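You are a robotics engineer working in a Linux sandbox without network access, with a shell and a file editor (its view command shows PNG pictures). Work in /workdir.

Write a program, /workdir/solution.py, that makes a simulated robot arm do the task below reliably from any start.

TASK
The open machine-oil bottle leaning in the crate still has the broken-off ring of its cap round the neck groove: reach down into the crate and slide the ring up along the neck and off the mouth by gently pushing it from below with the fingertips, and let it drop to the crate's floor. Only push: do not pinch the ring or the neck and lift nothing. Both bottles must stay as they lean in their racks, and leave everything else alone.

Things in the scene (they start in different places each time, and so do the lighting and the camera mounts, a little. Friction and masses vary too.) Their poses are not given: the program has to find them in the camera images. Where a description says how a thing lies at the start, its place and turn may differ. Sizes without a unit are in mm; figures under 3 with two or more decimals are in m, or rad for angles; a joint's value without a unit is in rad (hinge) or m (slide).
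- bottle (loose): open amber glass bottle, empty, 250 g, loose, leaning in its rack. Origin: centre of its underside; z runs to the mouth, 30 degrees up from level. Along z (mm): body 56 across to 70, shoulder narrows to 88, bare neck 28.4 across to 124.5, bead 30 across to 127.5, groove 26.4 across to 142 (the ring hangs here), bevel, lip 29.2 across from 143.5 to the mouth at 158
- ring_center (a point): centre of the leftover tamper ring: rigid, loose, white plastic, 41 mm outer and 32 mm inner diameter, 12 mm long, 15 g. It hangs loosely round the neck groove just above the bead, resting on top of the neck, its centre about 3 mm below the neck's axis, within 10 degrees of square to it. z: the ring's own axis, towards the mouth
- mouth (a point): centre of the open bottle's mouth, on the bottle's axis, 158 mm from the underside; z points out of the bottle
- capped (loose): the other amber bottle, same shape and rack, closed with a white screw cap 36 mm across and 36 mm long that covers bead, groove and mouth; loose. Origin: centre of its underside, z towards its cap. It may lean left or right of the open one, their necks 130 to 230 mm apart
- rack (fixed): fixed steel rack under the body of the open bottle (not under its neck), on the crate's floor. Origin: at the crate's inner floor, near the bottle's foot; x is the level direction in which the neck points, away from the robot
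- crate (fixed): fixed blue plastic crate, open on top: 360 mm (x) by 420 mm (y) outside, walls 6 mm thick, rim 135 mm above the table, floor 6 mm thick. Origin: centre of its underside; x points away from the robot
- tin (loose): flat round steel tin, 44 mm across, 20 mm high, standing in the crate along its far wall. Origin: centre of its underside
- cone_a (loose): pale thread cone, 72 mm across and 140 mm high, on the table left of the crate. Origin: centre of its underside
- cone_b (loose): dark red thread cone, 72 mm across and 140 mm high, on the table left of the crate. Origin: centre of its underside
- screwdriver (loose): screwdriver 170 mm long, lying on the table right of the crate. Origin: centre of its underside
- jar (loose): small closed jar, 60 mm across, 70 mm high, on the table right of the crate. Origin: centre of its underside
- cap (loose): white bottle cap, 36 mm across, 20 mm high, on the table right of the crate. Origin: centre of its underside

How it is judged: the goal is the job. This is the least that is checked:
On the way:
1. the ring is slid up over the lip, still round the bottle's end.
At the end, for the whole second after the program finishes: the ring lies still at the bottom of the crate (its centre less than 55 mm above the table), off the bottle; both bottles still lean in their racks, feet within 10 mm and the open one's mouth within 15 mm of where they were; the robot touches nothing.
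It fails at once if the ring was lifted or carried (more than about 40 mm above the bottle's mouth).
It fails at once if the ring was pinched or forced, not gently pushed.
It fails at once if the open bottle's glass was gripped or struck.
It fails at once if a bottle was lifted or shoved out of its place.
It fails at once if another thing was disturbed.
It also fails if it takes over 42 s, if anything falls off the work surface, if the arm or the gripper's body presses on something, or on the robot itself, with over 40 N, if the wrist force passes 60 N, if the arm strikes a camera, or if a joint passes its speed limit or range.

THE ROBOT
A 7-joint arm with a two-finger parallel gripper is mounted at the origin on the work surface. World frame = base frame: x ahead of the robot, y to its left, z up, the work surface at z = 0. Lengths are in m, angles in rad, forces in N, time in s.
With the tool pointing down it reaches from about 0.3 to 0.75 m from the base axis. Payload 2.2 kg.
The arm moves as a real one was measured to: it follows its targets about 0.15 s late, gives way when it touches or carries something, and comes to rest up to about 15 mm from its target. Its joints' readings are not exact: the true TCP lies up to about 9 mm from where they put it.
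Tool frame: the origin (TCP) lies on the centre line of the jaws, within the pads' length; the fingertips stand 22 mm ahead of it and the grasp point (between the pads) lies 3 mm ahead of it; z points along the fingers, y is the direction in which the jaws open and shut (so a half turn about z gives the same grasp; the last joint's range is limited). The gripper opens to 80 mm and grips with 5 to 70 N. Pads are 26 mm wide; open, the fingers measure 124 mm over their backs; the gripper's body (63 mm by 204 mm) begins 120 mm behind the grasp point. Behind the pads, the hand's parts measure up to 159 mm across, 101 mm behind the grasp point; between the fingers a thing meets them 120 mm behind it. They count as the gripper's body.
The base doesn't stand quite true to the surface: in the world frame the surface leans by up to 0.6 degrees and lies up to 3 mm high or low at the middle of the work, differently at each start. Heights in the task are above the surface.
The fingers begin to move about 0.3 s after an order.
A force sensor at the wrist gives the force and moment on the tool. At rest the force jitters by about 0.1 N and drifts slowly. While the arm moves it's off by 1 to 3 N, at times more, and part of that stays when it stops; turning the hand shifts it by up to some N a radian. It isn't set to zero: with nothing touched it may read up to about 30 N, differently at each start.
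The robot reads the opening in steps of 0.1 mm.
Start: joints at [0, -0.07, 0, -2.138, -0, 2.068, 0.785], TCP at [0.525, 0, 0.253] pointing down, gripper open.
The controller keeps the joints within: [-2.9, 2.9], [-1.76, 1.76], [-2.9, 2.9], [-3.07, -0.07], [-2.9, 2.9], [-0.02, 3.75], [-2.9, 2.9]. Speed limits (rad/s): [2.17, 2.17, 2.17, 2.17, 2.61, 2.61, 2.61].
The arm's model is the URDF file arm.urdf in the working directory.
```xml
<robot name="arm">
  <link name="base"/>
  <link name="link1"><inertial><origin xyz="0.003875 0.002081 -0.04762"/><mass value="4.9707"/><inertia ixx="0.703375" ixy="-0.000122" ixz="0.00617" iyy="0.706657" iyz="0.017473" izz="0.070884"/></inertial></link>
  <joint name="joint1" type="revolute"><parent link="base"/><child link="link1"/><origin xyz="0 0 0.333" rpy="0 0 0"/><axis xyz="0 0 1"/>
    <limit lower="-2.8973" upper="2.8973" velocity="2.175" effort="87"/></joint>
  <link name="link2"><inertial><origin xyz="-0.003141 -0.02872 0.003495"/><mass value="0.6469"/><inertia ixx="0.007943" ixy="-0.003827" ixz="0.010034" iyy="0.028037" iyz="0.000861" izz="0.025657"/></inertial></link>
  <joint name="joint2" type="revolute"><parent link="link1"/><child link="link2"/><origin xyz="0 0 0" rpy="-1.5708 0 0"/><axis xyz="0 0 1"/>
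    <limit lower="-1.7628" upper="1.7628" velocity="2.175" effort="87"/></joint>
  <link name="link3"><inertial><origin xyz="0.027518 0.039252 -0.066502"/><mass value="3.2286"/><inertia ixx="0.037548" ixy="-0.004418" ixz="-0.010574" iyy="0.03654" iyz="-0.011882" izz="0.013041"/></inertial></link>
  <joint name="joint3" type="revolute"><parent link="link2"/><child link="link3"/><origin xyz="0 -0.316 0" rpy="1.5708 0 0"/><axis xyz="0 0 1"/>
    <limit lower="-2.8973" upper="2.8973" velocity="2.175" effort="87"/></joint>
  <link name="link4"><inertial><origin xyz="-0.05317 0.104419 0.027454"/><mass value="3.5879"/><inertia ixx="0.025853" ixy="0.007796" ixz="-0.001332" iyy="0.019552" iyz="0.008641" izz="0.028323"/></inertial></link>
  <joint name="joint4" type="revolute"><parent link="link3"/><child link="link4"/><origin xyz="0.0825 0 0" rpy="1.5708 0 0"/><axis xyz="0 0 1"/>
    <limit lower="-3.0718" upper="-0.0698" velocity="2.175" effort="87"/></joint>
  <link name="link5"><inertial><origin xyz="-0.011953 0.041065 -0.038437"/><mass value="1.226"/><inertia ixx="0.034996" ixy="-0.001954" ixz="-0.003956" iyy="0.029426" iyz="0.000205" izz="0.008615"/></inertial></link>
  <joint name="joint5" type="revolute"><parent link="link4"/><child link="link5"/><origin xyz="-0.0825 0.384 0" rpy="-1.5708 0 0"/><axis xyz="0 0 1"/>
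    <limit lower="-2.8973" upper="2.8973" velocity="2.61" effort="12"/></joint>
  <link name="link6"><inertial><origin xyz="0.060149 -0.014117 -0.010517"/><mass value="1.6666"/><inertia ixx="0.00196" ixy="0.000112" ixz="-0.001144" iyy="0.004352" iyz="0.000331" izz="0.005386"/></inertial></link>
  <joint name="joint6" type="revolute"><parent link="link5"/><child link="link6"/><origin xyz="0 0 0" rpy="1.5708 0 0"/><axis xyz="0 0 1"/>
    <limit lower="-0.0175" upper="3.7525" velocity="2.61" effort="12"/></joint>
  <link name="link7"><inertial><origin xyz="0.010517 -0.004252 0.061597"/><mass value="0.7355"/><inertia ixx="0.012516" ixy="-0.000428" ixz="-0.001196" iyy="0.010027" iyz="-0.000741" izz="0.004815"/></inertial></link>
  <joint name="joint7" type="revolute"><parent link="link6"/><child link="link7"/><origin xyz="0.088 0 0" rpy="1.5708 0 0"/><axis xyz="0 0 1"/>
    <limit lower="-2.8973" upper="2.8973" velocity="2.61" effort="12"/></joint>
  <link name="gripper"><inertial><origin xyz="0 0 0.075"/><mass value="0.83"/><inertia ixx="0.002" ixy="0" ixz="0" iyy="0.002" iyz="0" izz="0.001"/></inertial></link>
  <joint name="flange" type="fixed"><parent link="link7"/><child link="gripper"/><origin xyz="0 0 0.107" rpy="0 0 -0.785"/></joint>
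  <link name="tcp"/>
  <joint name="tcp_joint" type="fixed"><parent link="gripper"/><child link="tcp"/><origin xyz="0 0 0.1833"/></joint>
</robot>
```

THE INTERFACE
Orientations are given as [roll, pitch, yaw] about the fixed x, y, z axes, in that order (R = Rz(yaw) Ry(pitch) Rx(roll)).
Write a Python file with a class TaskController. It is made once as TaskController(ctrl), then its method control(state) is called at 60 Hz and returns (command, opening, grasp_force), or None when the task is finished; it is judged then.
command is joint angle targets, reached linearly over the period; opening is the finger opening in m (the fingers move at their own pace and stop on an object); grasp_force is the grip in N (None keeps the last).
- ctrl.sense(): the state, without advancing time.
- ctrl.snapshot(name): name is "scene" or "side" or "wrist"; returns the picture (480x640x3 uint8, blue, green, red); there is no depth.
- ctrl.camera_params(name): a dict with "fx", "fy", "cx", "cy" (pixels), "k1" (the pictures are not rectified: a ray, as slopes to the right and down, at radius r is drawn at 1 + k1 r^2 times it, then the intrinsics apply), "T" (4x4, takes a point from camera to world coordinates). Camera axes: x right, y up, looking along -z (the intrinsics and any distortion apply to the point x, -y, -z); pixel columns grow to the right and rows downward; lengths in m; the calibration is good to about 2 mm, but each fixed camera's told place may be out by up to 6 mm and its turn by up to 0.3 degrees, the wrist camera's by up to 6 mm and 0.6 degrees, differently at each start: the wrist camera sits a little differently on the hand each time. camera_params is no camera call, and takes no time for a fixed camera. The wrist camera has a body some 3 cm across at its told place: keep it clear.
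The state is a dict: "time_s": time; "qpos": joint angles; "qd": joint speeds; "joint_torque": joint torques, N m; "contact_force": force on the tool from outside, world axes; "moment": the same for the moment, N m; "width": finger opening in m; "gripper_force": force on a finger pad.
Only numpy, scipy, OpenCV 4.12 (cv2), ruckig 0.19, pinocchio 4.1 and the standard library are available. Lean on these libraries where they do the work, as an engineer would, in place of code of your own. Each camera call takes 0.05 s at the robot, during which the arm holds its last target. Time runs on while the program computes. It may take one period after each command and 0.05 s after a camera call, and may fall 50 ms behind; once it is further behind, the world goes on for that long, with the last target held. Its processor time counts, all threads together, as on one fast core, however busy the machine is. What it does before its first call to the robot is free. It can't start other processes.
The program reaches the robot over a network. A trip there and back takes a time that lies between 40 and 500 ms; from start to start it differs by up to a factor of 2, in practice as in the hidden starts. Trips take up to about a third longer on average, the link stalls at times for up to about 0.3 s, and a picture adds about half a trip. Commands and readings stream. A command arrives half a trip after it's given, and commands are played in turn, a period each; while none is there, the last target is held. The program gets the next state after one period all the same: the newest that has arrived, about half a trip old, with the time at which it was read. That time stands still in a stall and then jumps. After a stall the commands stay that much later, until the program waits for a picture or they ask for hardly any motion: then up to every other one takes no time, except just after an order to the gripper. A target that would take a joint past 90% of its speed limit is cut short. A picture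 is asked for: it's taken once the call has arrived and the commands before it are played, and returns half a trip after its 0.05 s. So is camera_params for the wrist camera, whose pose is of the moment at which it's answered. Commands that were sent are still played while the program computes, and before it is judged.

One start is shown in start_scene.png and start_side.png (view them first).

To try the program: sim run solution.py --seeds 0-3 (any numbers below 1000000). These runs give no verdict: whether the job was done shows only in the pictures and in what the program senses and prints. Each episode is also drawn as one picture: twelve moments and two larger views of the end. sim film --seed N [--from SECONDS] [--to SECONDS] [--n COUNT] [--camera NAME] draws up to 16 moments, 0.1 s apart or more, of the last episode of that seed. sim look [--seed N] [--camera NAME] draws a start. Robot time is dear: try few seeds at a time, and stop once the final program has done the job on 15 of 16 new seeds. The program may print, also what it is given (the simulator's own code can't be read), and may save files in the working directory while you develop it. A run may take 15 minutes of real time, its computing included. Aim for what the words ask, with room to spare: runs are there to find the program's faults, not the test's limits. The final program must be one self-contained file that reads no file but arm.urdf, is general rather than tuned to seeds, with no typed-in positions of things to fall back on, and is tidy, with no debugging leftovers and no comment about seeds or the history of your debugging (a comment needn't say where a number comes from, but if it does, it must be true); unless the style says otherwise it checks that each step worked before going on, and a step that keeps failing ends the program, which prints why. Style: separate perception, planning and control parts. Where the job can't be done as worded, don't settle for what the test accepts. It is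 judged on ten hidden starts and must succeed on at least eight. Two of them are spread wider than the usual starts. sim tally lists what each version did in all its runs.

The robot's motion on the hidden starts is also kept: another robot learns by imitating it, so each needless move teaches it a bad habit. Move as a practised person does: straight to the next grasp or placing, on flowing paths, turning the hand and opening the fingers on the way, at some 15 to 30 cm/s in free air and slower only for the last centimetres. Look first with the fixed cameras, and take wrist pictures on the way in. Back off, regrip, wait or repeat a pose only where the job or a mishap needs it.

View /workdir/start_scene.png

View /workdir/start_side.png

```bash
cd /workdir; ls -la; sim --help; sim run --help; sim look --help; sim film --help; nproc; python3 -V
```

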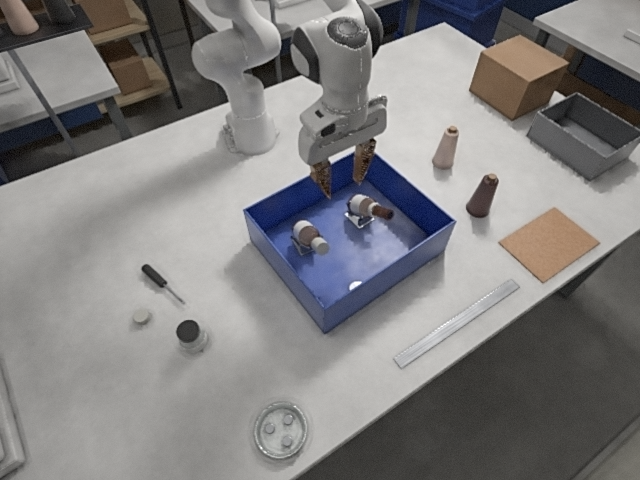

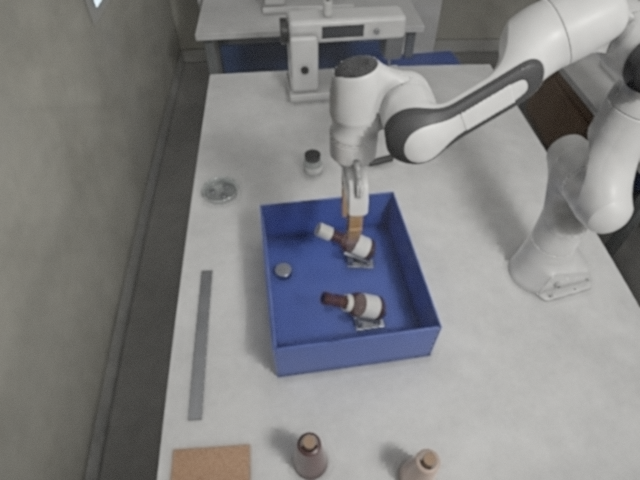

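```text
total 788
drwxr-xr-x  3 agent agent   4096 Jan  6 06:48 .
drwxr-xr-x 23 root  root    4096 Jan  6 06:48 ..
-rw-r--r--  1 agent agent   3568 Jan  1  1970 arm.urdf
drwxr-xr-x  2 agent agent   4096 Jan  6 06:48 pics
-rw-r--r--  1 agent agent 426075 Jan  1  1970 start_scene.png
-rw-r--r--  1 agent agent 357781 Jan  1  1970 start_side.png
usage: sim [-h] {run,look,film,tally} ...

positional arguments:
  {run,look,film,tally}

options:
  -h, --help            show this help message and exit
usage: sim run [-h] [--seeds SEEDS] [--film] program

positional arguments:
  program

options:
  -h, --help     show this help message and exit
  --seeds SEEDS
  --film
usage: sim look [-h] [--seed SEED] [--camera CAMERA]

options:
  -h, --help       show this help message and exit
  --seed SEED
  --camera CAMERA
usage: sim film [-h] [--seed SEED] [--from START] [--to STOP] [--n N]
                [--camera CAMERA]

options:
  -h, --help       show this help message and exit
  --seed SEED
  --from START
  --to STOP
  --n N
  --camera CAMERA
4
Python 3.13.15
```

```bash
cd /workdir; ls pics; for s in 0 1 2 3; do sim look --seed $s --camera wrist; done; sim look --seed 1; ls pics; python3 -c "import matplotlib; print('mpl')"; python3 -c "import mujoco"; pip list 2>/dev/null
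```

```text
picture: /workdir/pics/look_1.png
picture: /workdir/pics/look_2.png
picture: /workdir/pics/look_3.png
picture: /workdir/pics/look_4.png
picture: /workdir/pics/look_5.png
look_1.png
look_2.png
look_3.png
look_4.png
look_5.png
Traceback (most recent call last):
  File "<string>", line 1, in <module>
    import matplotlib; print('mpl')
    ^^^^^^^^^^^^^^^^^
ModuleNotFoundError: No module named 'matplotlib'
```

View /workdir/pics/look_1.png

View /workdir/pics/look_2.png

View /workdir/pics/look_5.png

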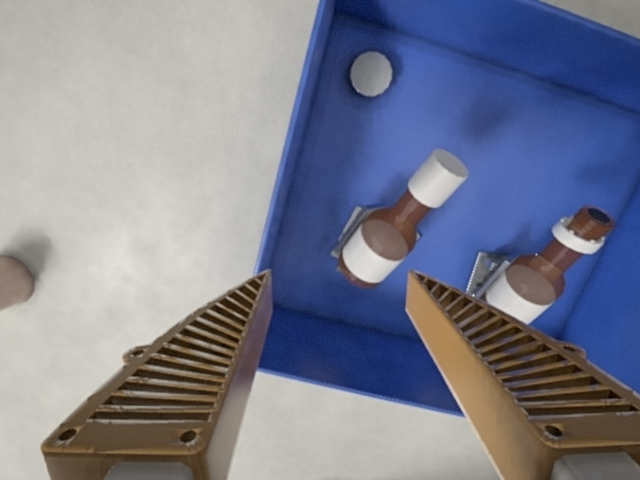

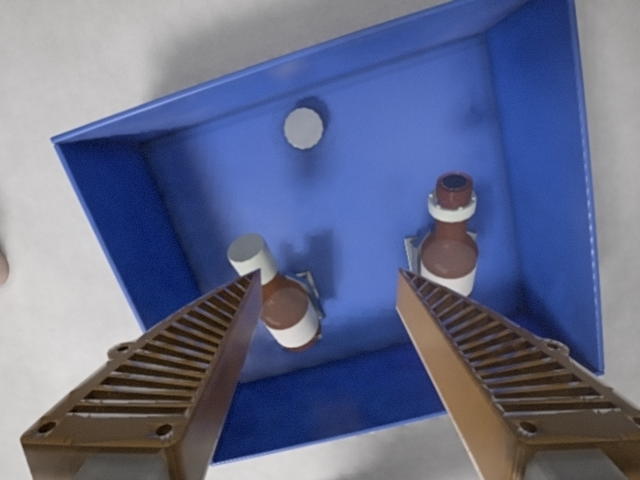

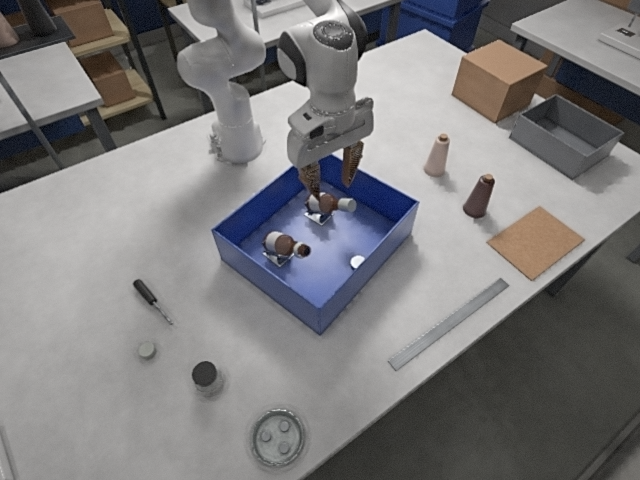

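```bash
cd /workdir; mkdir -p data dev; cat > dev/grab.py <<'E'
import numpy as np, pickle, time, os
class TaskController:
    def __init__(s, ctrl):
        s.c=ctrl
        d={}
        st=ctrl.sense(); print(st)
        for n in ("scene","side","wrist"):
            d[n]=(ctrl.snapshot(n), ctrl.camera_params(n))
            print(n, ctrl.sense()["time_s"], d[n][1])
        d["state"]=ctrl.sense()
        k=len(os.listdir("/workdir/data"))
        pickle.dump(d,open(f"/workdir/data/start_{time.time():.3f}.pkl","wb"))
    def control(s,st): return None
E
time sim run dev/grab.py --seeds 0-1; ls data pics
```

```text
seed 0: ran (1.92 s)
  peaks (forces smoothed over 0.04 s; joint_speed as a share of its limit): {'wrist_N': 0.04, 'joint_speed': 0.0}
  printed:
    {'time_s': 0.0, 'qpos': array([-1.37235584e-06, -7.01442046e-02,  2.79938489e-06, -2.13967151e+00,
           -5.98970282e-08,  2.06790515e+00,  7.85002708e-01]), 'qd': array([-0.00122583, -0.00031323, -0.00098756, -0.00030636,  0.00051039,
            0.00206645,  0.00028526]), 'joint_torque': array([-1.66487694e-01, -2.78577366e+01, -2.26852036e-01,  2.30093192e+01,
            5.60606654e-01,  2.46543913e+00,  9.01073903e-03]), 'contact_force': array([  4.16596177,   8.04026515, -13.46956707]), 'moment': array([ 0.14091343, -0.11499205, -0.02651218]), 'gripper_force': 0.0, 'width': 0.08049999999999999}
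    scene 0.1333 {'fx': 415.3761567539067, 'fy': 415.3761567539067, 'cx': 325.24308947813535, 'cy': 242.27563935884874, 'k1': 0.005591049182087903, 'T': array([[ 0.55129865, -0.68480216,  0.47656668,  1.07240009],
           [ 0.83427786,  0.44763758, -0.32187117, -0.3980906 ],
           [ 0.00708891,  0.57503617,  0.81809727,  0.99399583],
           [ 0.        ,  0.        ,  0.        ,  1.        ]])}
    side 0.3167 {'fx': 456.50661573820173, 'fy': 456.50661573820173, 'cx': 321.0445065223389, 'cy': 243.83428559513806, 'k1': -0.08358075995326518, 'T': array([[-0.99397602, -0.0731836 ,  0.08158323,  0.65611579],
           [ 0.10847504, -0.76320008,  0.636992  ,  0.66768624],
           [ 0.01564696,  0.64200452,  0.76654117,  0.97299478],
           [ 0.        ,  0.        ,  0.        ,  1.        ]])}
    wrist 0.575 {'fx': 334.74722729033425, 'fy': 334.74722729033425, 'cx': 317.8079165636666, 'cy': 238.80046253487887, 'k1': -0.0338082037278377, 'T': array([[-2.10230530e-04,  9.65702366e-01,  2.59651490e-01,
             6.00445724e-01],
           [-9.99999661e-01, -4.09695654e-04,  7.14086421e-04,
             1.10671550e-02],
           [ 7.95973033e-04, -2.59651252e-01,  9.65702125e-01,
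             4.16177474e-01],
           [ 0.00000000e+00,  0.00000000e+00,  0.00000000e+00,
             1.00000000e+00]])}
seed 1: ran (1.78 s)
  peaks (forces smoothed over 0.04 s; joint_speed as a share of its limit): {'wrist_N': 0.03, 'joint_speed': 0.0}
  printed:
    {'time_s': 0.0, 'qpos': array([ 3.39474310e-07, -7.01365581e-02,  3.11539220e-07, -2.13966800e+00,
            3.39778454e-07,  2.06791235e+00,  7.84999385e-01]), 'qd': array([-0.00099534,  0.00029762,  0.00127059,  0.00108068,  0.00067745,
            0.00096407,  0.00042962]), 'joint_torque': array([-3.44998832e-03, -2.76299014e+01, -4.81976671e-02,  2.30800028e+01,
            5.78604256e-01,  2.48807672e+00,  8.08587629e-03]), 'contact_force': array([ 1.20652488, -7.64128648, -3.47266969]), 'moment': array([-0.02233788,  0.0419699 , -0.11266462]), 'gripper_force': 0.0, 'width': 0.08049999999999999}
    scene 0.1167 {'fx': 415.3761567539067, 'fy': 415.3761567539067, 'cx': 325.24308947813535, 'cy': 242.27563935884874, 'k1': 0.005591049182087903, 'T': array([[ 0.57850934, -0.65123463,  0.49114194,  1.08290332],
           [ 0.8156743 ,  0.46074255, -0.3498453 , -0.41344516],
           [ 0.00154139,  0.60300063,  0.79773922,  0.9506991 ],
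           [ 0.        ,  0.        ,  0.        ,  1.        ]])}
    side 0.2583 {'fx': 456.50661573820173, 'fy': 456.50661573820173, 'cx': 321.0445065223389, 'cy': 243.83428559513806, 'k1': -0.08358075995326518, 'T': array([[-0.9892765 , -0.11528695,  0.08967125,  0.66363226],
           [ 0.14594978, -0.7570321 ,  0.63686816,  0.68795708],
           [-0.00553858,  0.6431262 ,  0.76574017,  0.97935643],
           [ 0.        ,  0.        ,  0.        ,  1.        ]])}
    wrist 0.4583 {'fx': 334.74722729033425, 'fy': 334.74722729033425, 'cx': 317.8079165636666, 'cy': 238.80046253487887, 'k1': -0.0338082037278377, 'T': array([[-2.10278197e-04,  9.65702836e-01,  2.59649743e-01,
             6.00447418e-01],
           [-9.99999661e-01, -4.09774507e-04,  7.14201662e-04,
             1.10632403e-02],
           [ 7.96104416e-04, -2.59649505e-01,  9.65702594e-01,
             4.16178572e-01],
           [ 0.00000000e+00,  0.00000000e+00,  0.00000000e+00,
             1.00000000e+00]])}
2 run
data:
start_1799218188.464.pkl
start_1799218188.526.pkl

pics:
look_1.png
look_2.png
look_3.png
look_4.png
look_5.png

real	0m4.323s
user	0m0.037s
sys	0m0.012s
```

```bash
cd /workdir; rm data/*; sed -i 's/; print(st)//; /print(n,/d' dev/grab.py; sim run dev/grab.py --seeds 0-15 | tail -3; cat > dev/mont.py <<'E'
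import pickle,glob,cv2,numpy as np
fs=sorted(glob.glob('data/start_*'))
D=[pickle.load(open(f,'rb')) for f in fs]
for n,box in (("wrist",(0,0,640,480)),("side",(200,140,500,420)),("scene",(180,120,480,360))):
    ims=[cv2.resize(d[n][0][box[1]:box[3],box[0]:box[2]],(480,360),interpolation=cv2.INTER_CUBIC) for d in D]
    cv2.imwrite(f'pics/m_{n}.png',np.vstack([np.hstack(ims[i:i+4]) for i in range(0,16,4)]))
for d in D: print(d['wrist'][1]['T'][:3,3], d['wrist'][1]['fx'], d['side'][1]['T'][:3,3],d['scene'][1]['T'][:3,3])
E
python3 dev/mont.py
```

View /workdir/pics/m_wrist.png

View /workdir/pics/m_side.png

View /workdir/pics/m_scene.png

```text
seed 15: ran (1.93 s)
  peaks (forces smoothed over 0.04 s; joint_speed as a share of its limit): {'wrist_N': 0.04, 'joint_speed': 0.0}
16 run
[0.60044572 0.01106716 0.41617747] 334.74722729033425 [0.65611579 0.66768624 0.97299478] [ 1.07240009 -0.3980906   0.99399583]
[0.60044742 0.01106324 0.41617857] 334.74722729033425 [0.66363226 0.68795708 0.97935643] [ 1.08290332 -0.41344516  0.9506991 ]
[0.60044446 0.01105227 0.41618359] 334.74722729033425 [0.65002368 0.6843802  1.00719204] [ 1.08980864 -0.39318219  0.97708283]
[0.60044189 0.01106271 0.41617835] 334.74722729033425 [0.62589186 0.69416097 0.96757837] [ 1.08101598 -0.40466109  0.98228188]
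[0.60044492 0.01105454 0.41618239] 334.74722729033425 [0.63872493 0.67561252 0.99157417] [ 1.07873538 -0.41315402  0.97514472]
[0.60044737 0.0110656  0.4161783 ] 334.74722729033425 [0.67700477 0.66203498 0.99633636] [ 1.09408905 -0.37502346  0.98044343]
[0.60044665 0.01106363 0.41617776] 334.74722729033425 [0.66309502 0.67194588 0.98251613] [ 1.08090919 -0.40006524  0.98396265]
[0.60044277 0.01106348 0.41617741] 334.74722729033425 [0.63286935 0.66078654 0.99434244] [ 1.06199467 -0.41748953  0.95512972]
[0.60044436 0.01105132 0.41618169] 334.74722729033425 [0.67404385 0.67557956 1.00368367] [ 1.10884091 -0.3925437   0.95209689]
[0.6004521  0.0110582  0.41618752] 334.74722729033425 [0.6756965  0.69314647 0.98482478] [ 1.08624869 -0.38208074  0.96295862]
[0.60044857 0.01106468 0.41617998] 334.74722729033425 [0.67986539 0.68811951 1.00883842] [ 1.08201345 -0.39134907  0.97413744]
[0.60044382 0.01105284 0.41618298] 334.74722729033425 [0.65878706 0.67430911 1.00424374] [ 1.06315638 -0.37292565  0.97874294]
[0.60044263 0.01105997 0.41617927] 334.74722729033425 [0.63239261 0.69668994 0.99700233] [ 1.07221067 -0.38201515  0.99535488]
[0.60045093 0.01105477 0.41618806] 334.74722729033425 [0.64827575 0.67685742 0.99847001] [ 1.10208973 -0.39411446  0.97880431]
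[0.60044597 0.01106124 0.41618246] 334.74722729033425 [0.6426423  0.67361915 0.98202725] [ 1.08649843 -0.39915934  0.97628551]
[0.60043913 0.01106051 0.4161726 ] 334.74722729033425 [0.64894851 0.67703529 0.99974024] [ 1.07245675 -0.42462025  0.96046228]
```

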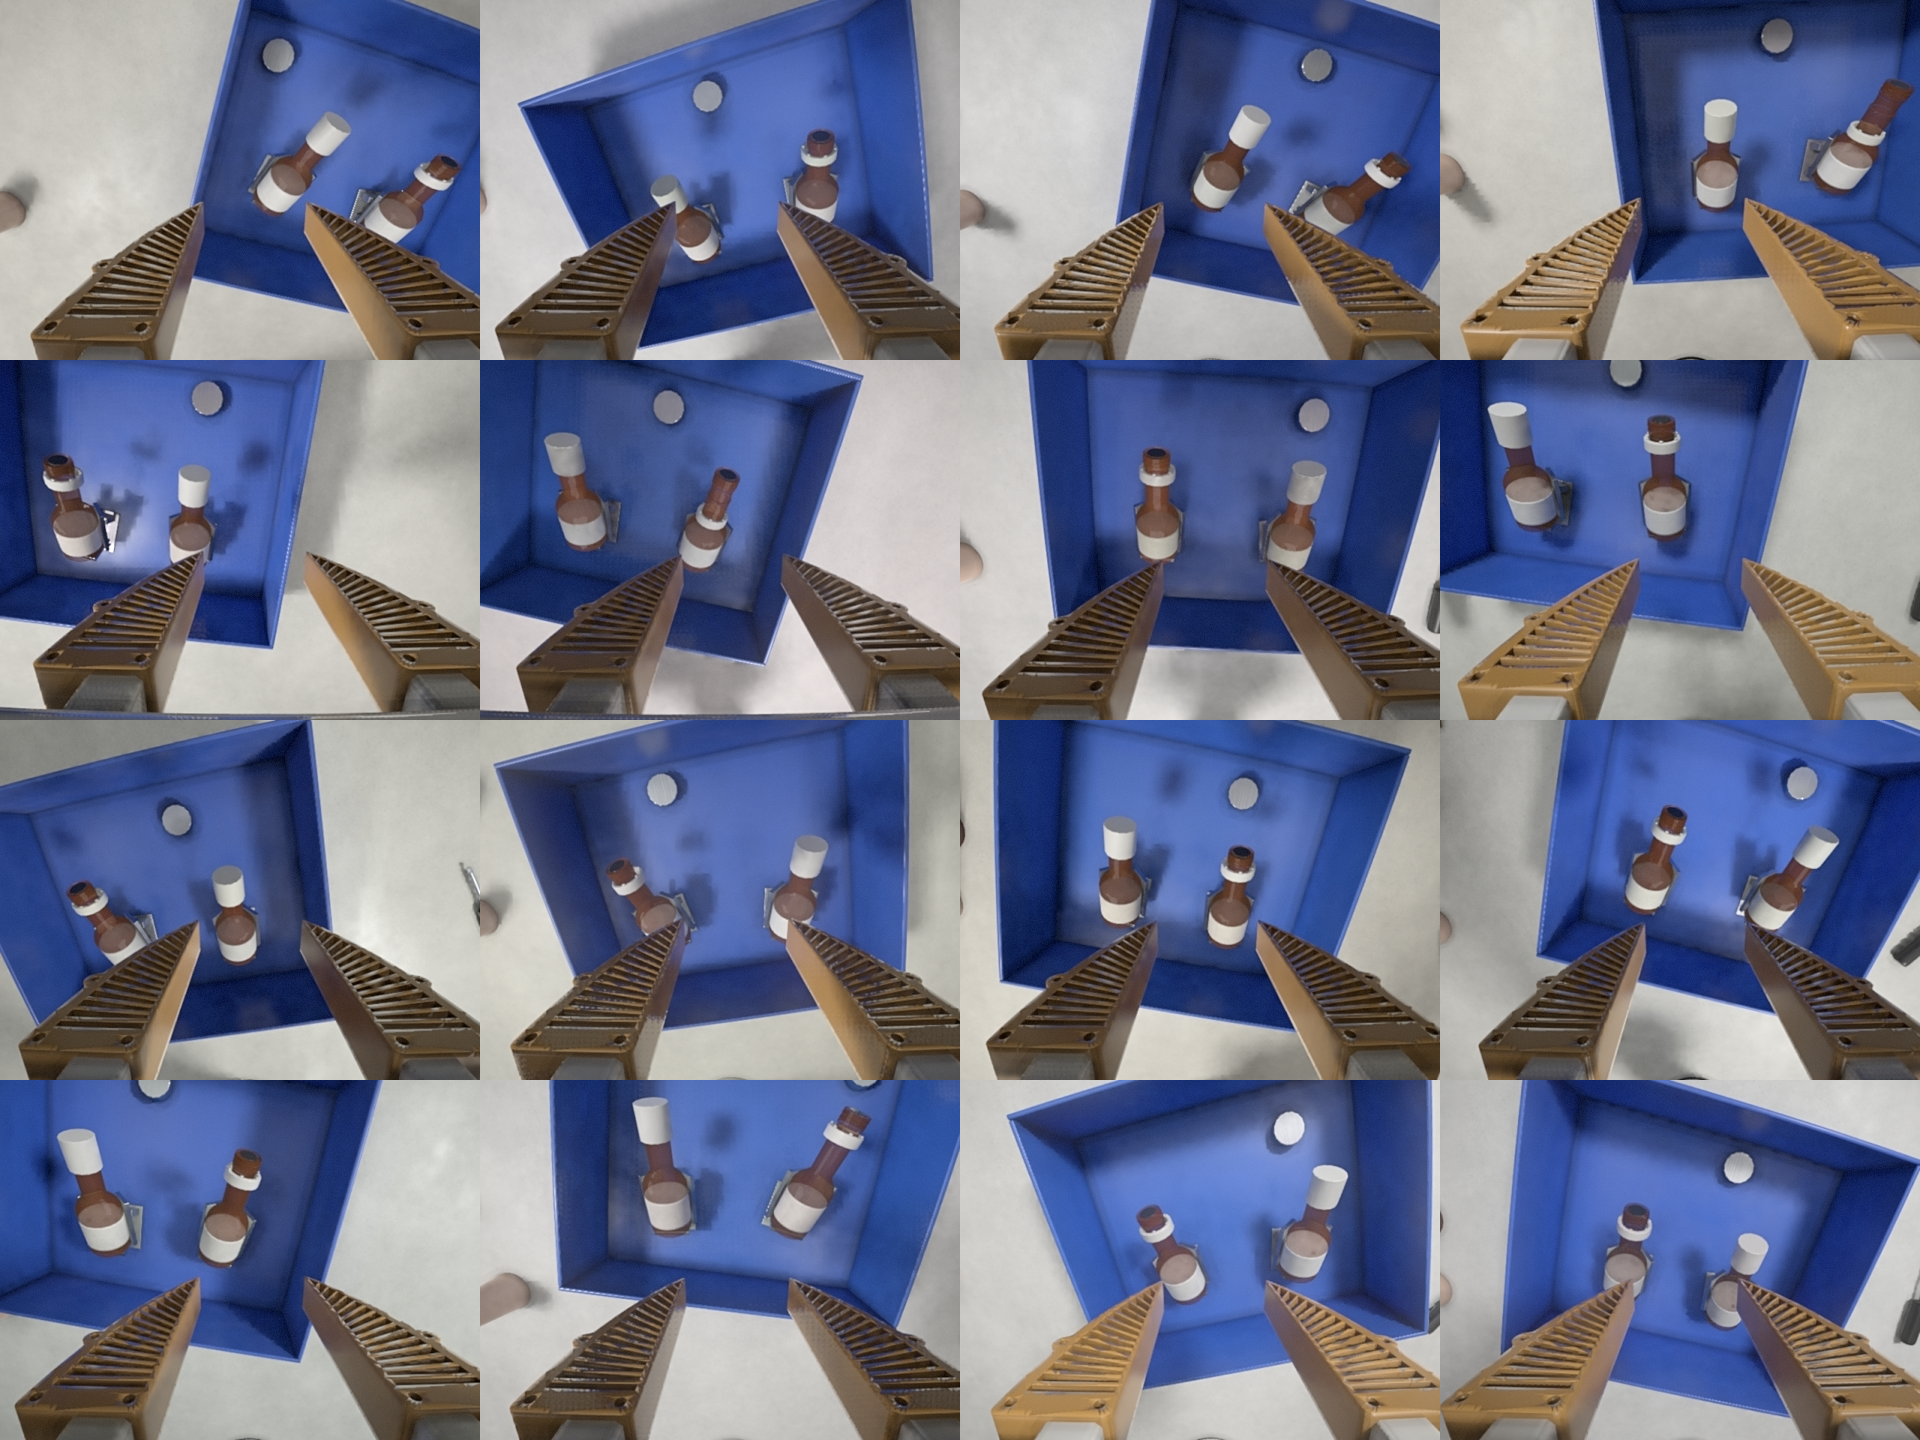

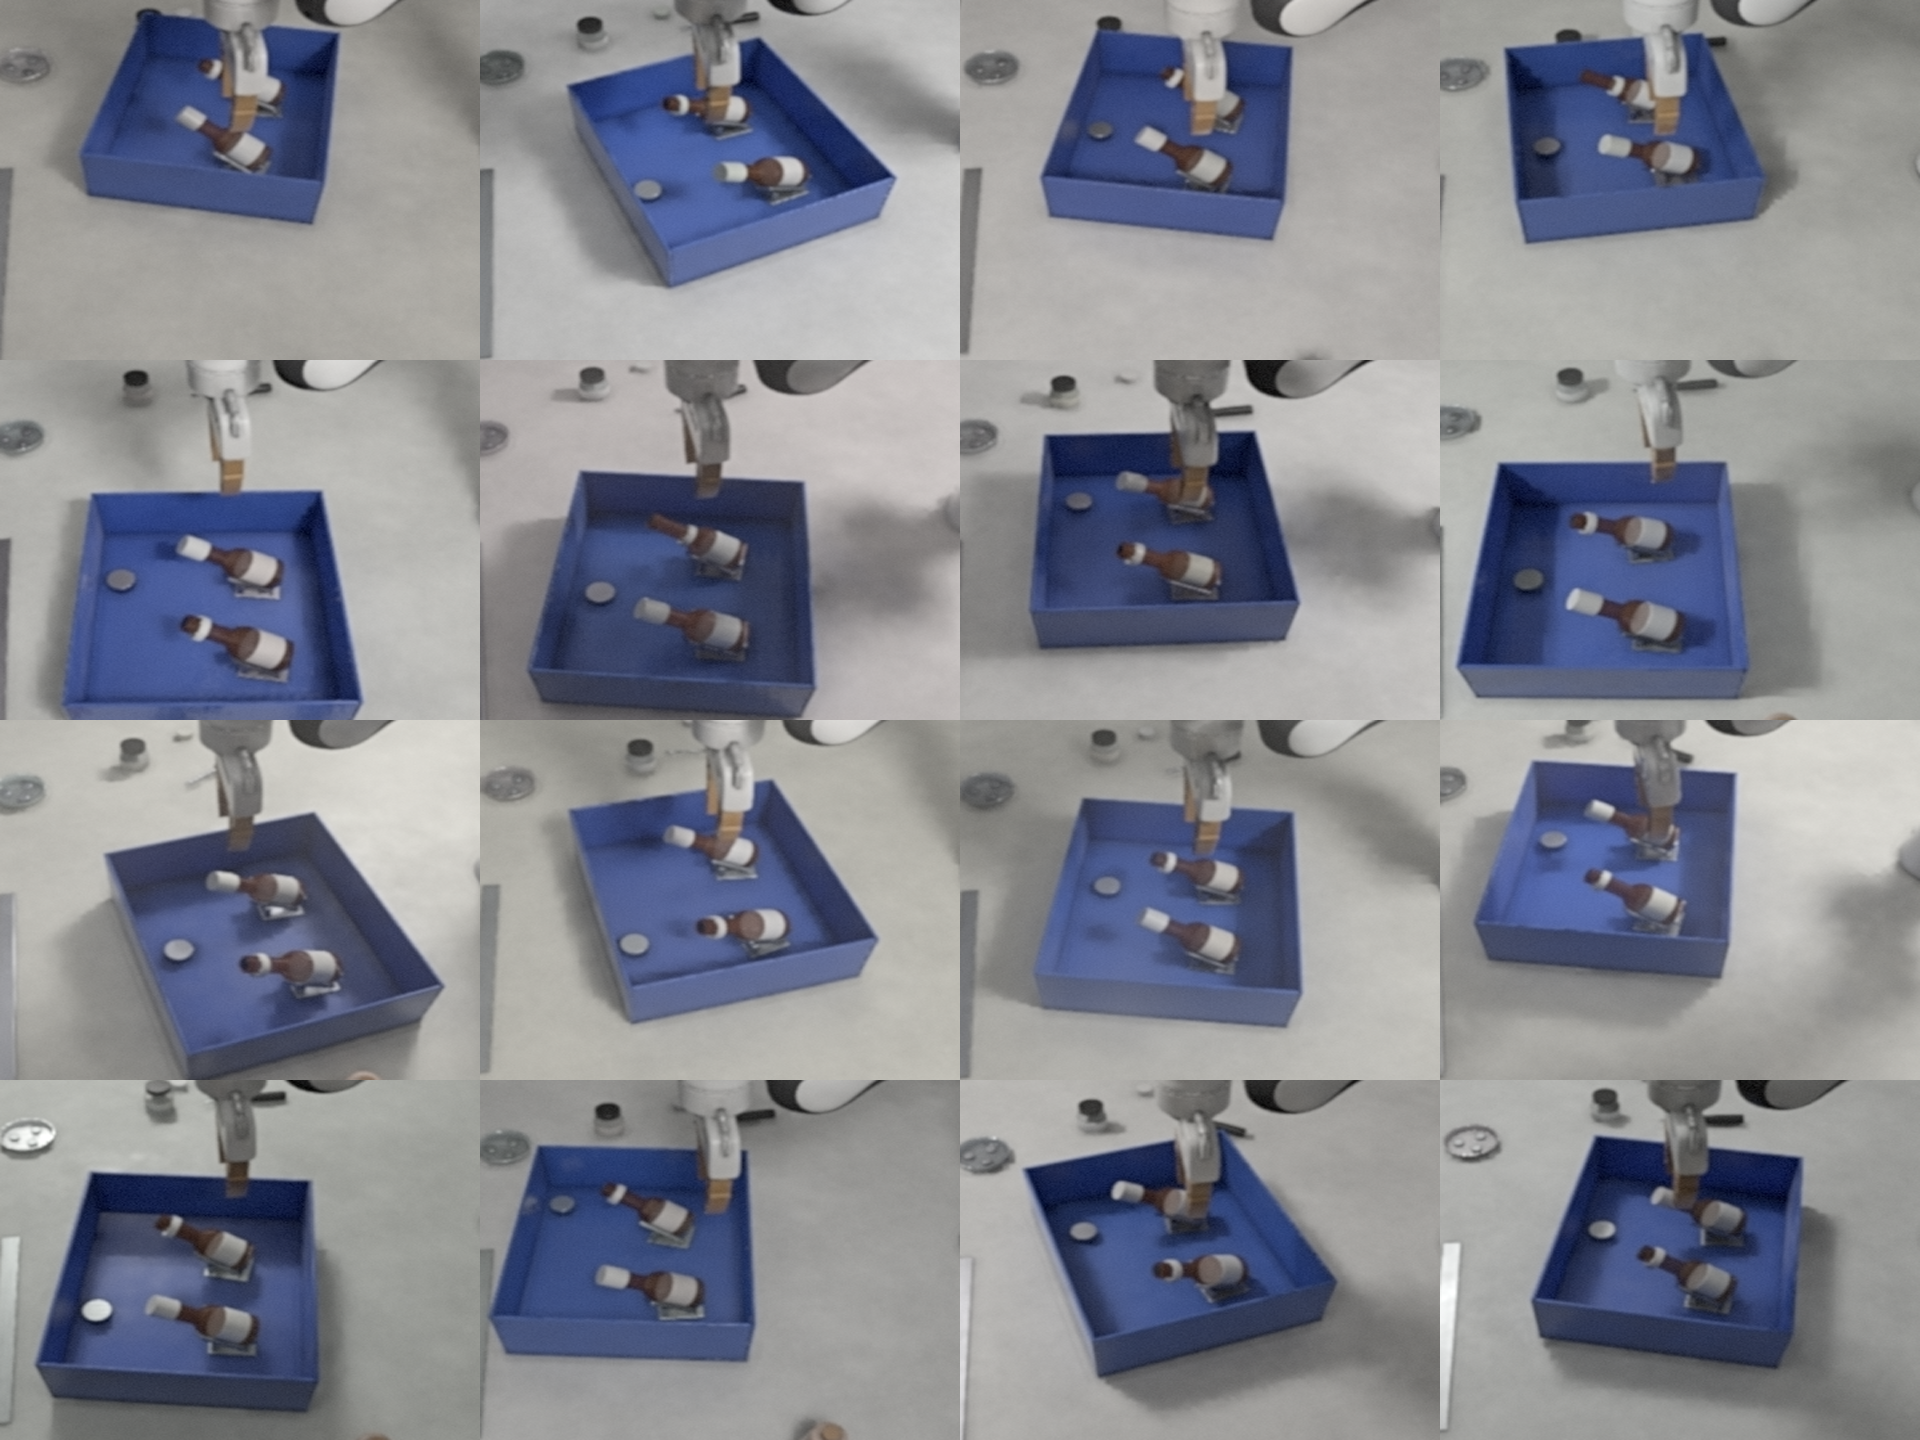

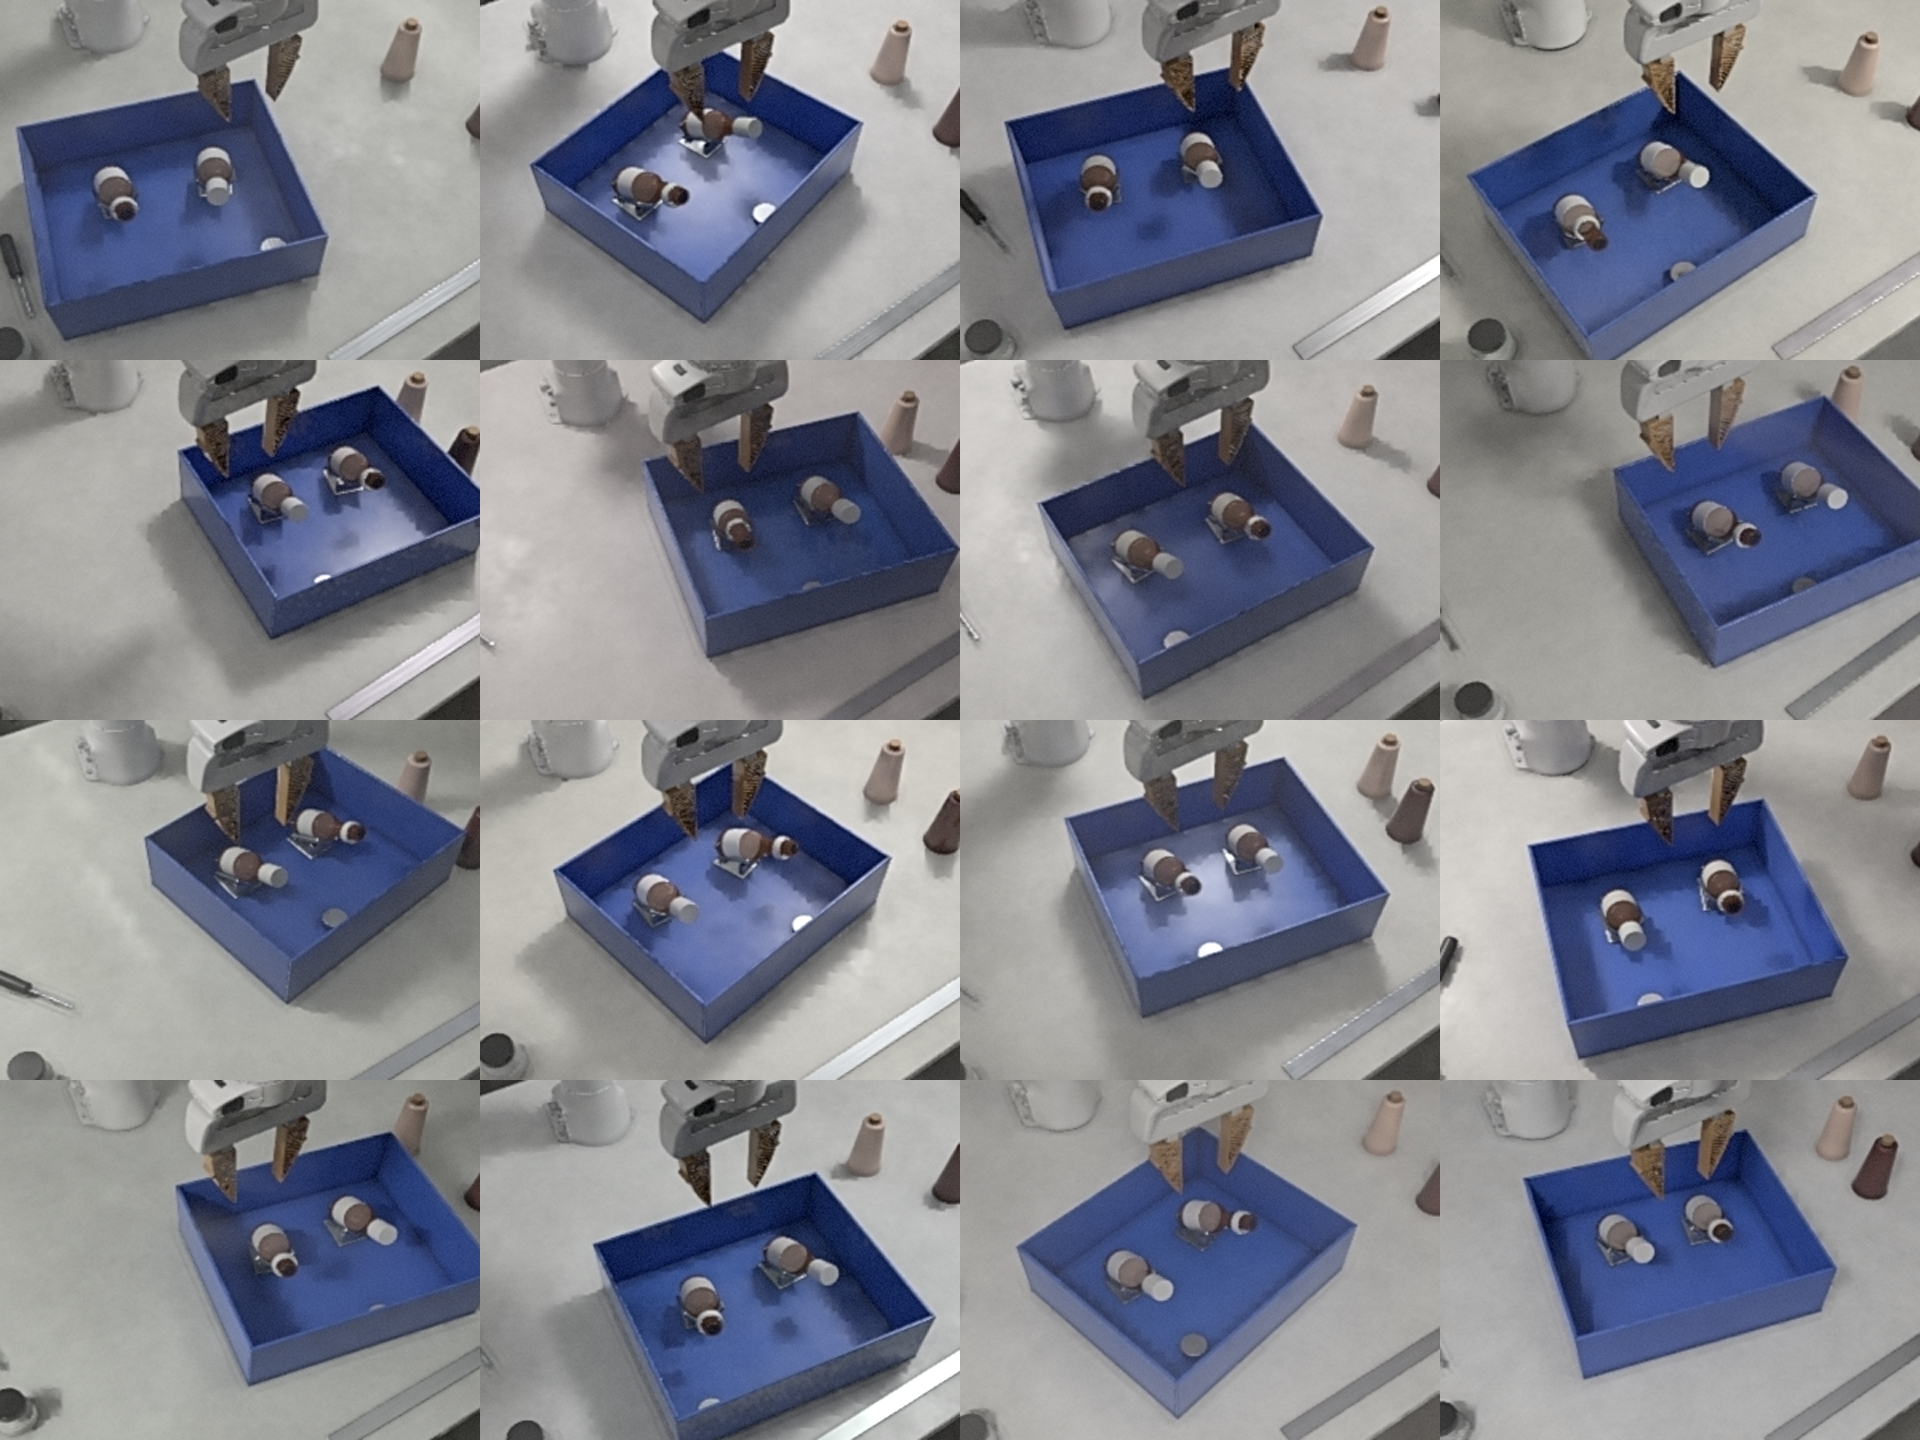

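```bash
cd /workdir; sim look --seed 3 --camera wrist; sim look --seed 5 --camera wrist; python3 - <<'E'
import pickle,glob,cv2,numpy as np
fs=sorted(glob.glob('data/start_*'))
D=[pickle.load(open(f,'rb')) for f in fs]
def cr(im,x,y): return cv2.resize(im[y-80:y+80,x-60:x+60],None,fx=4,fy=4,interpolation=cv2.INTER_CUBIC)
a=cv2.imread('pics/look_6.png');b=cv2.imread('pics/look_7.png')
r1=np.hstack([cr(a,570,180),cr(D[3]['wrist'][0],570,180),cr(b,310,200),cr(D[5]['wrist'][0],310,200)])
r2=np.hstack([cr(D[7]['wrist'][0],295,150),cr(D[6]['wrist'][0],260,190),cr(D[13]['wrist'][0],470,110),cr(D[4]['wrist'][0],90,190)])
cv2.imwrite('pics/z.png',np.vstack([r1,r2]))
E
```

View /workdir/pics/z.png

```text
picture: /workdir/pics/look_6.png
picture: /workdir/pics/look_7.png
```

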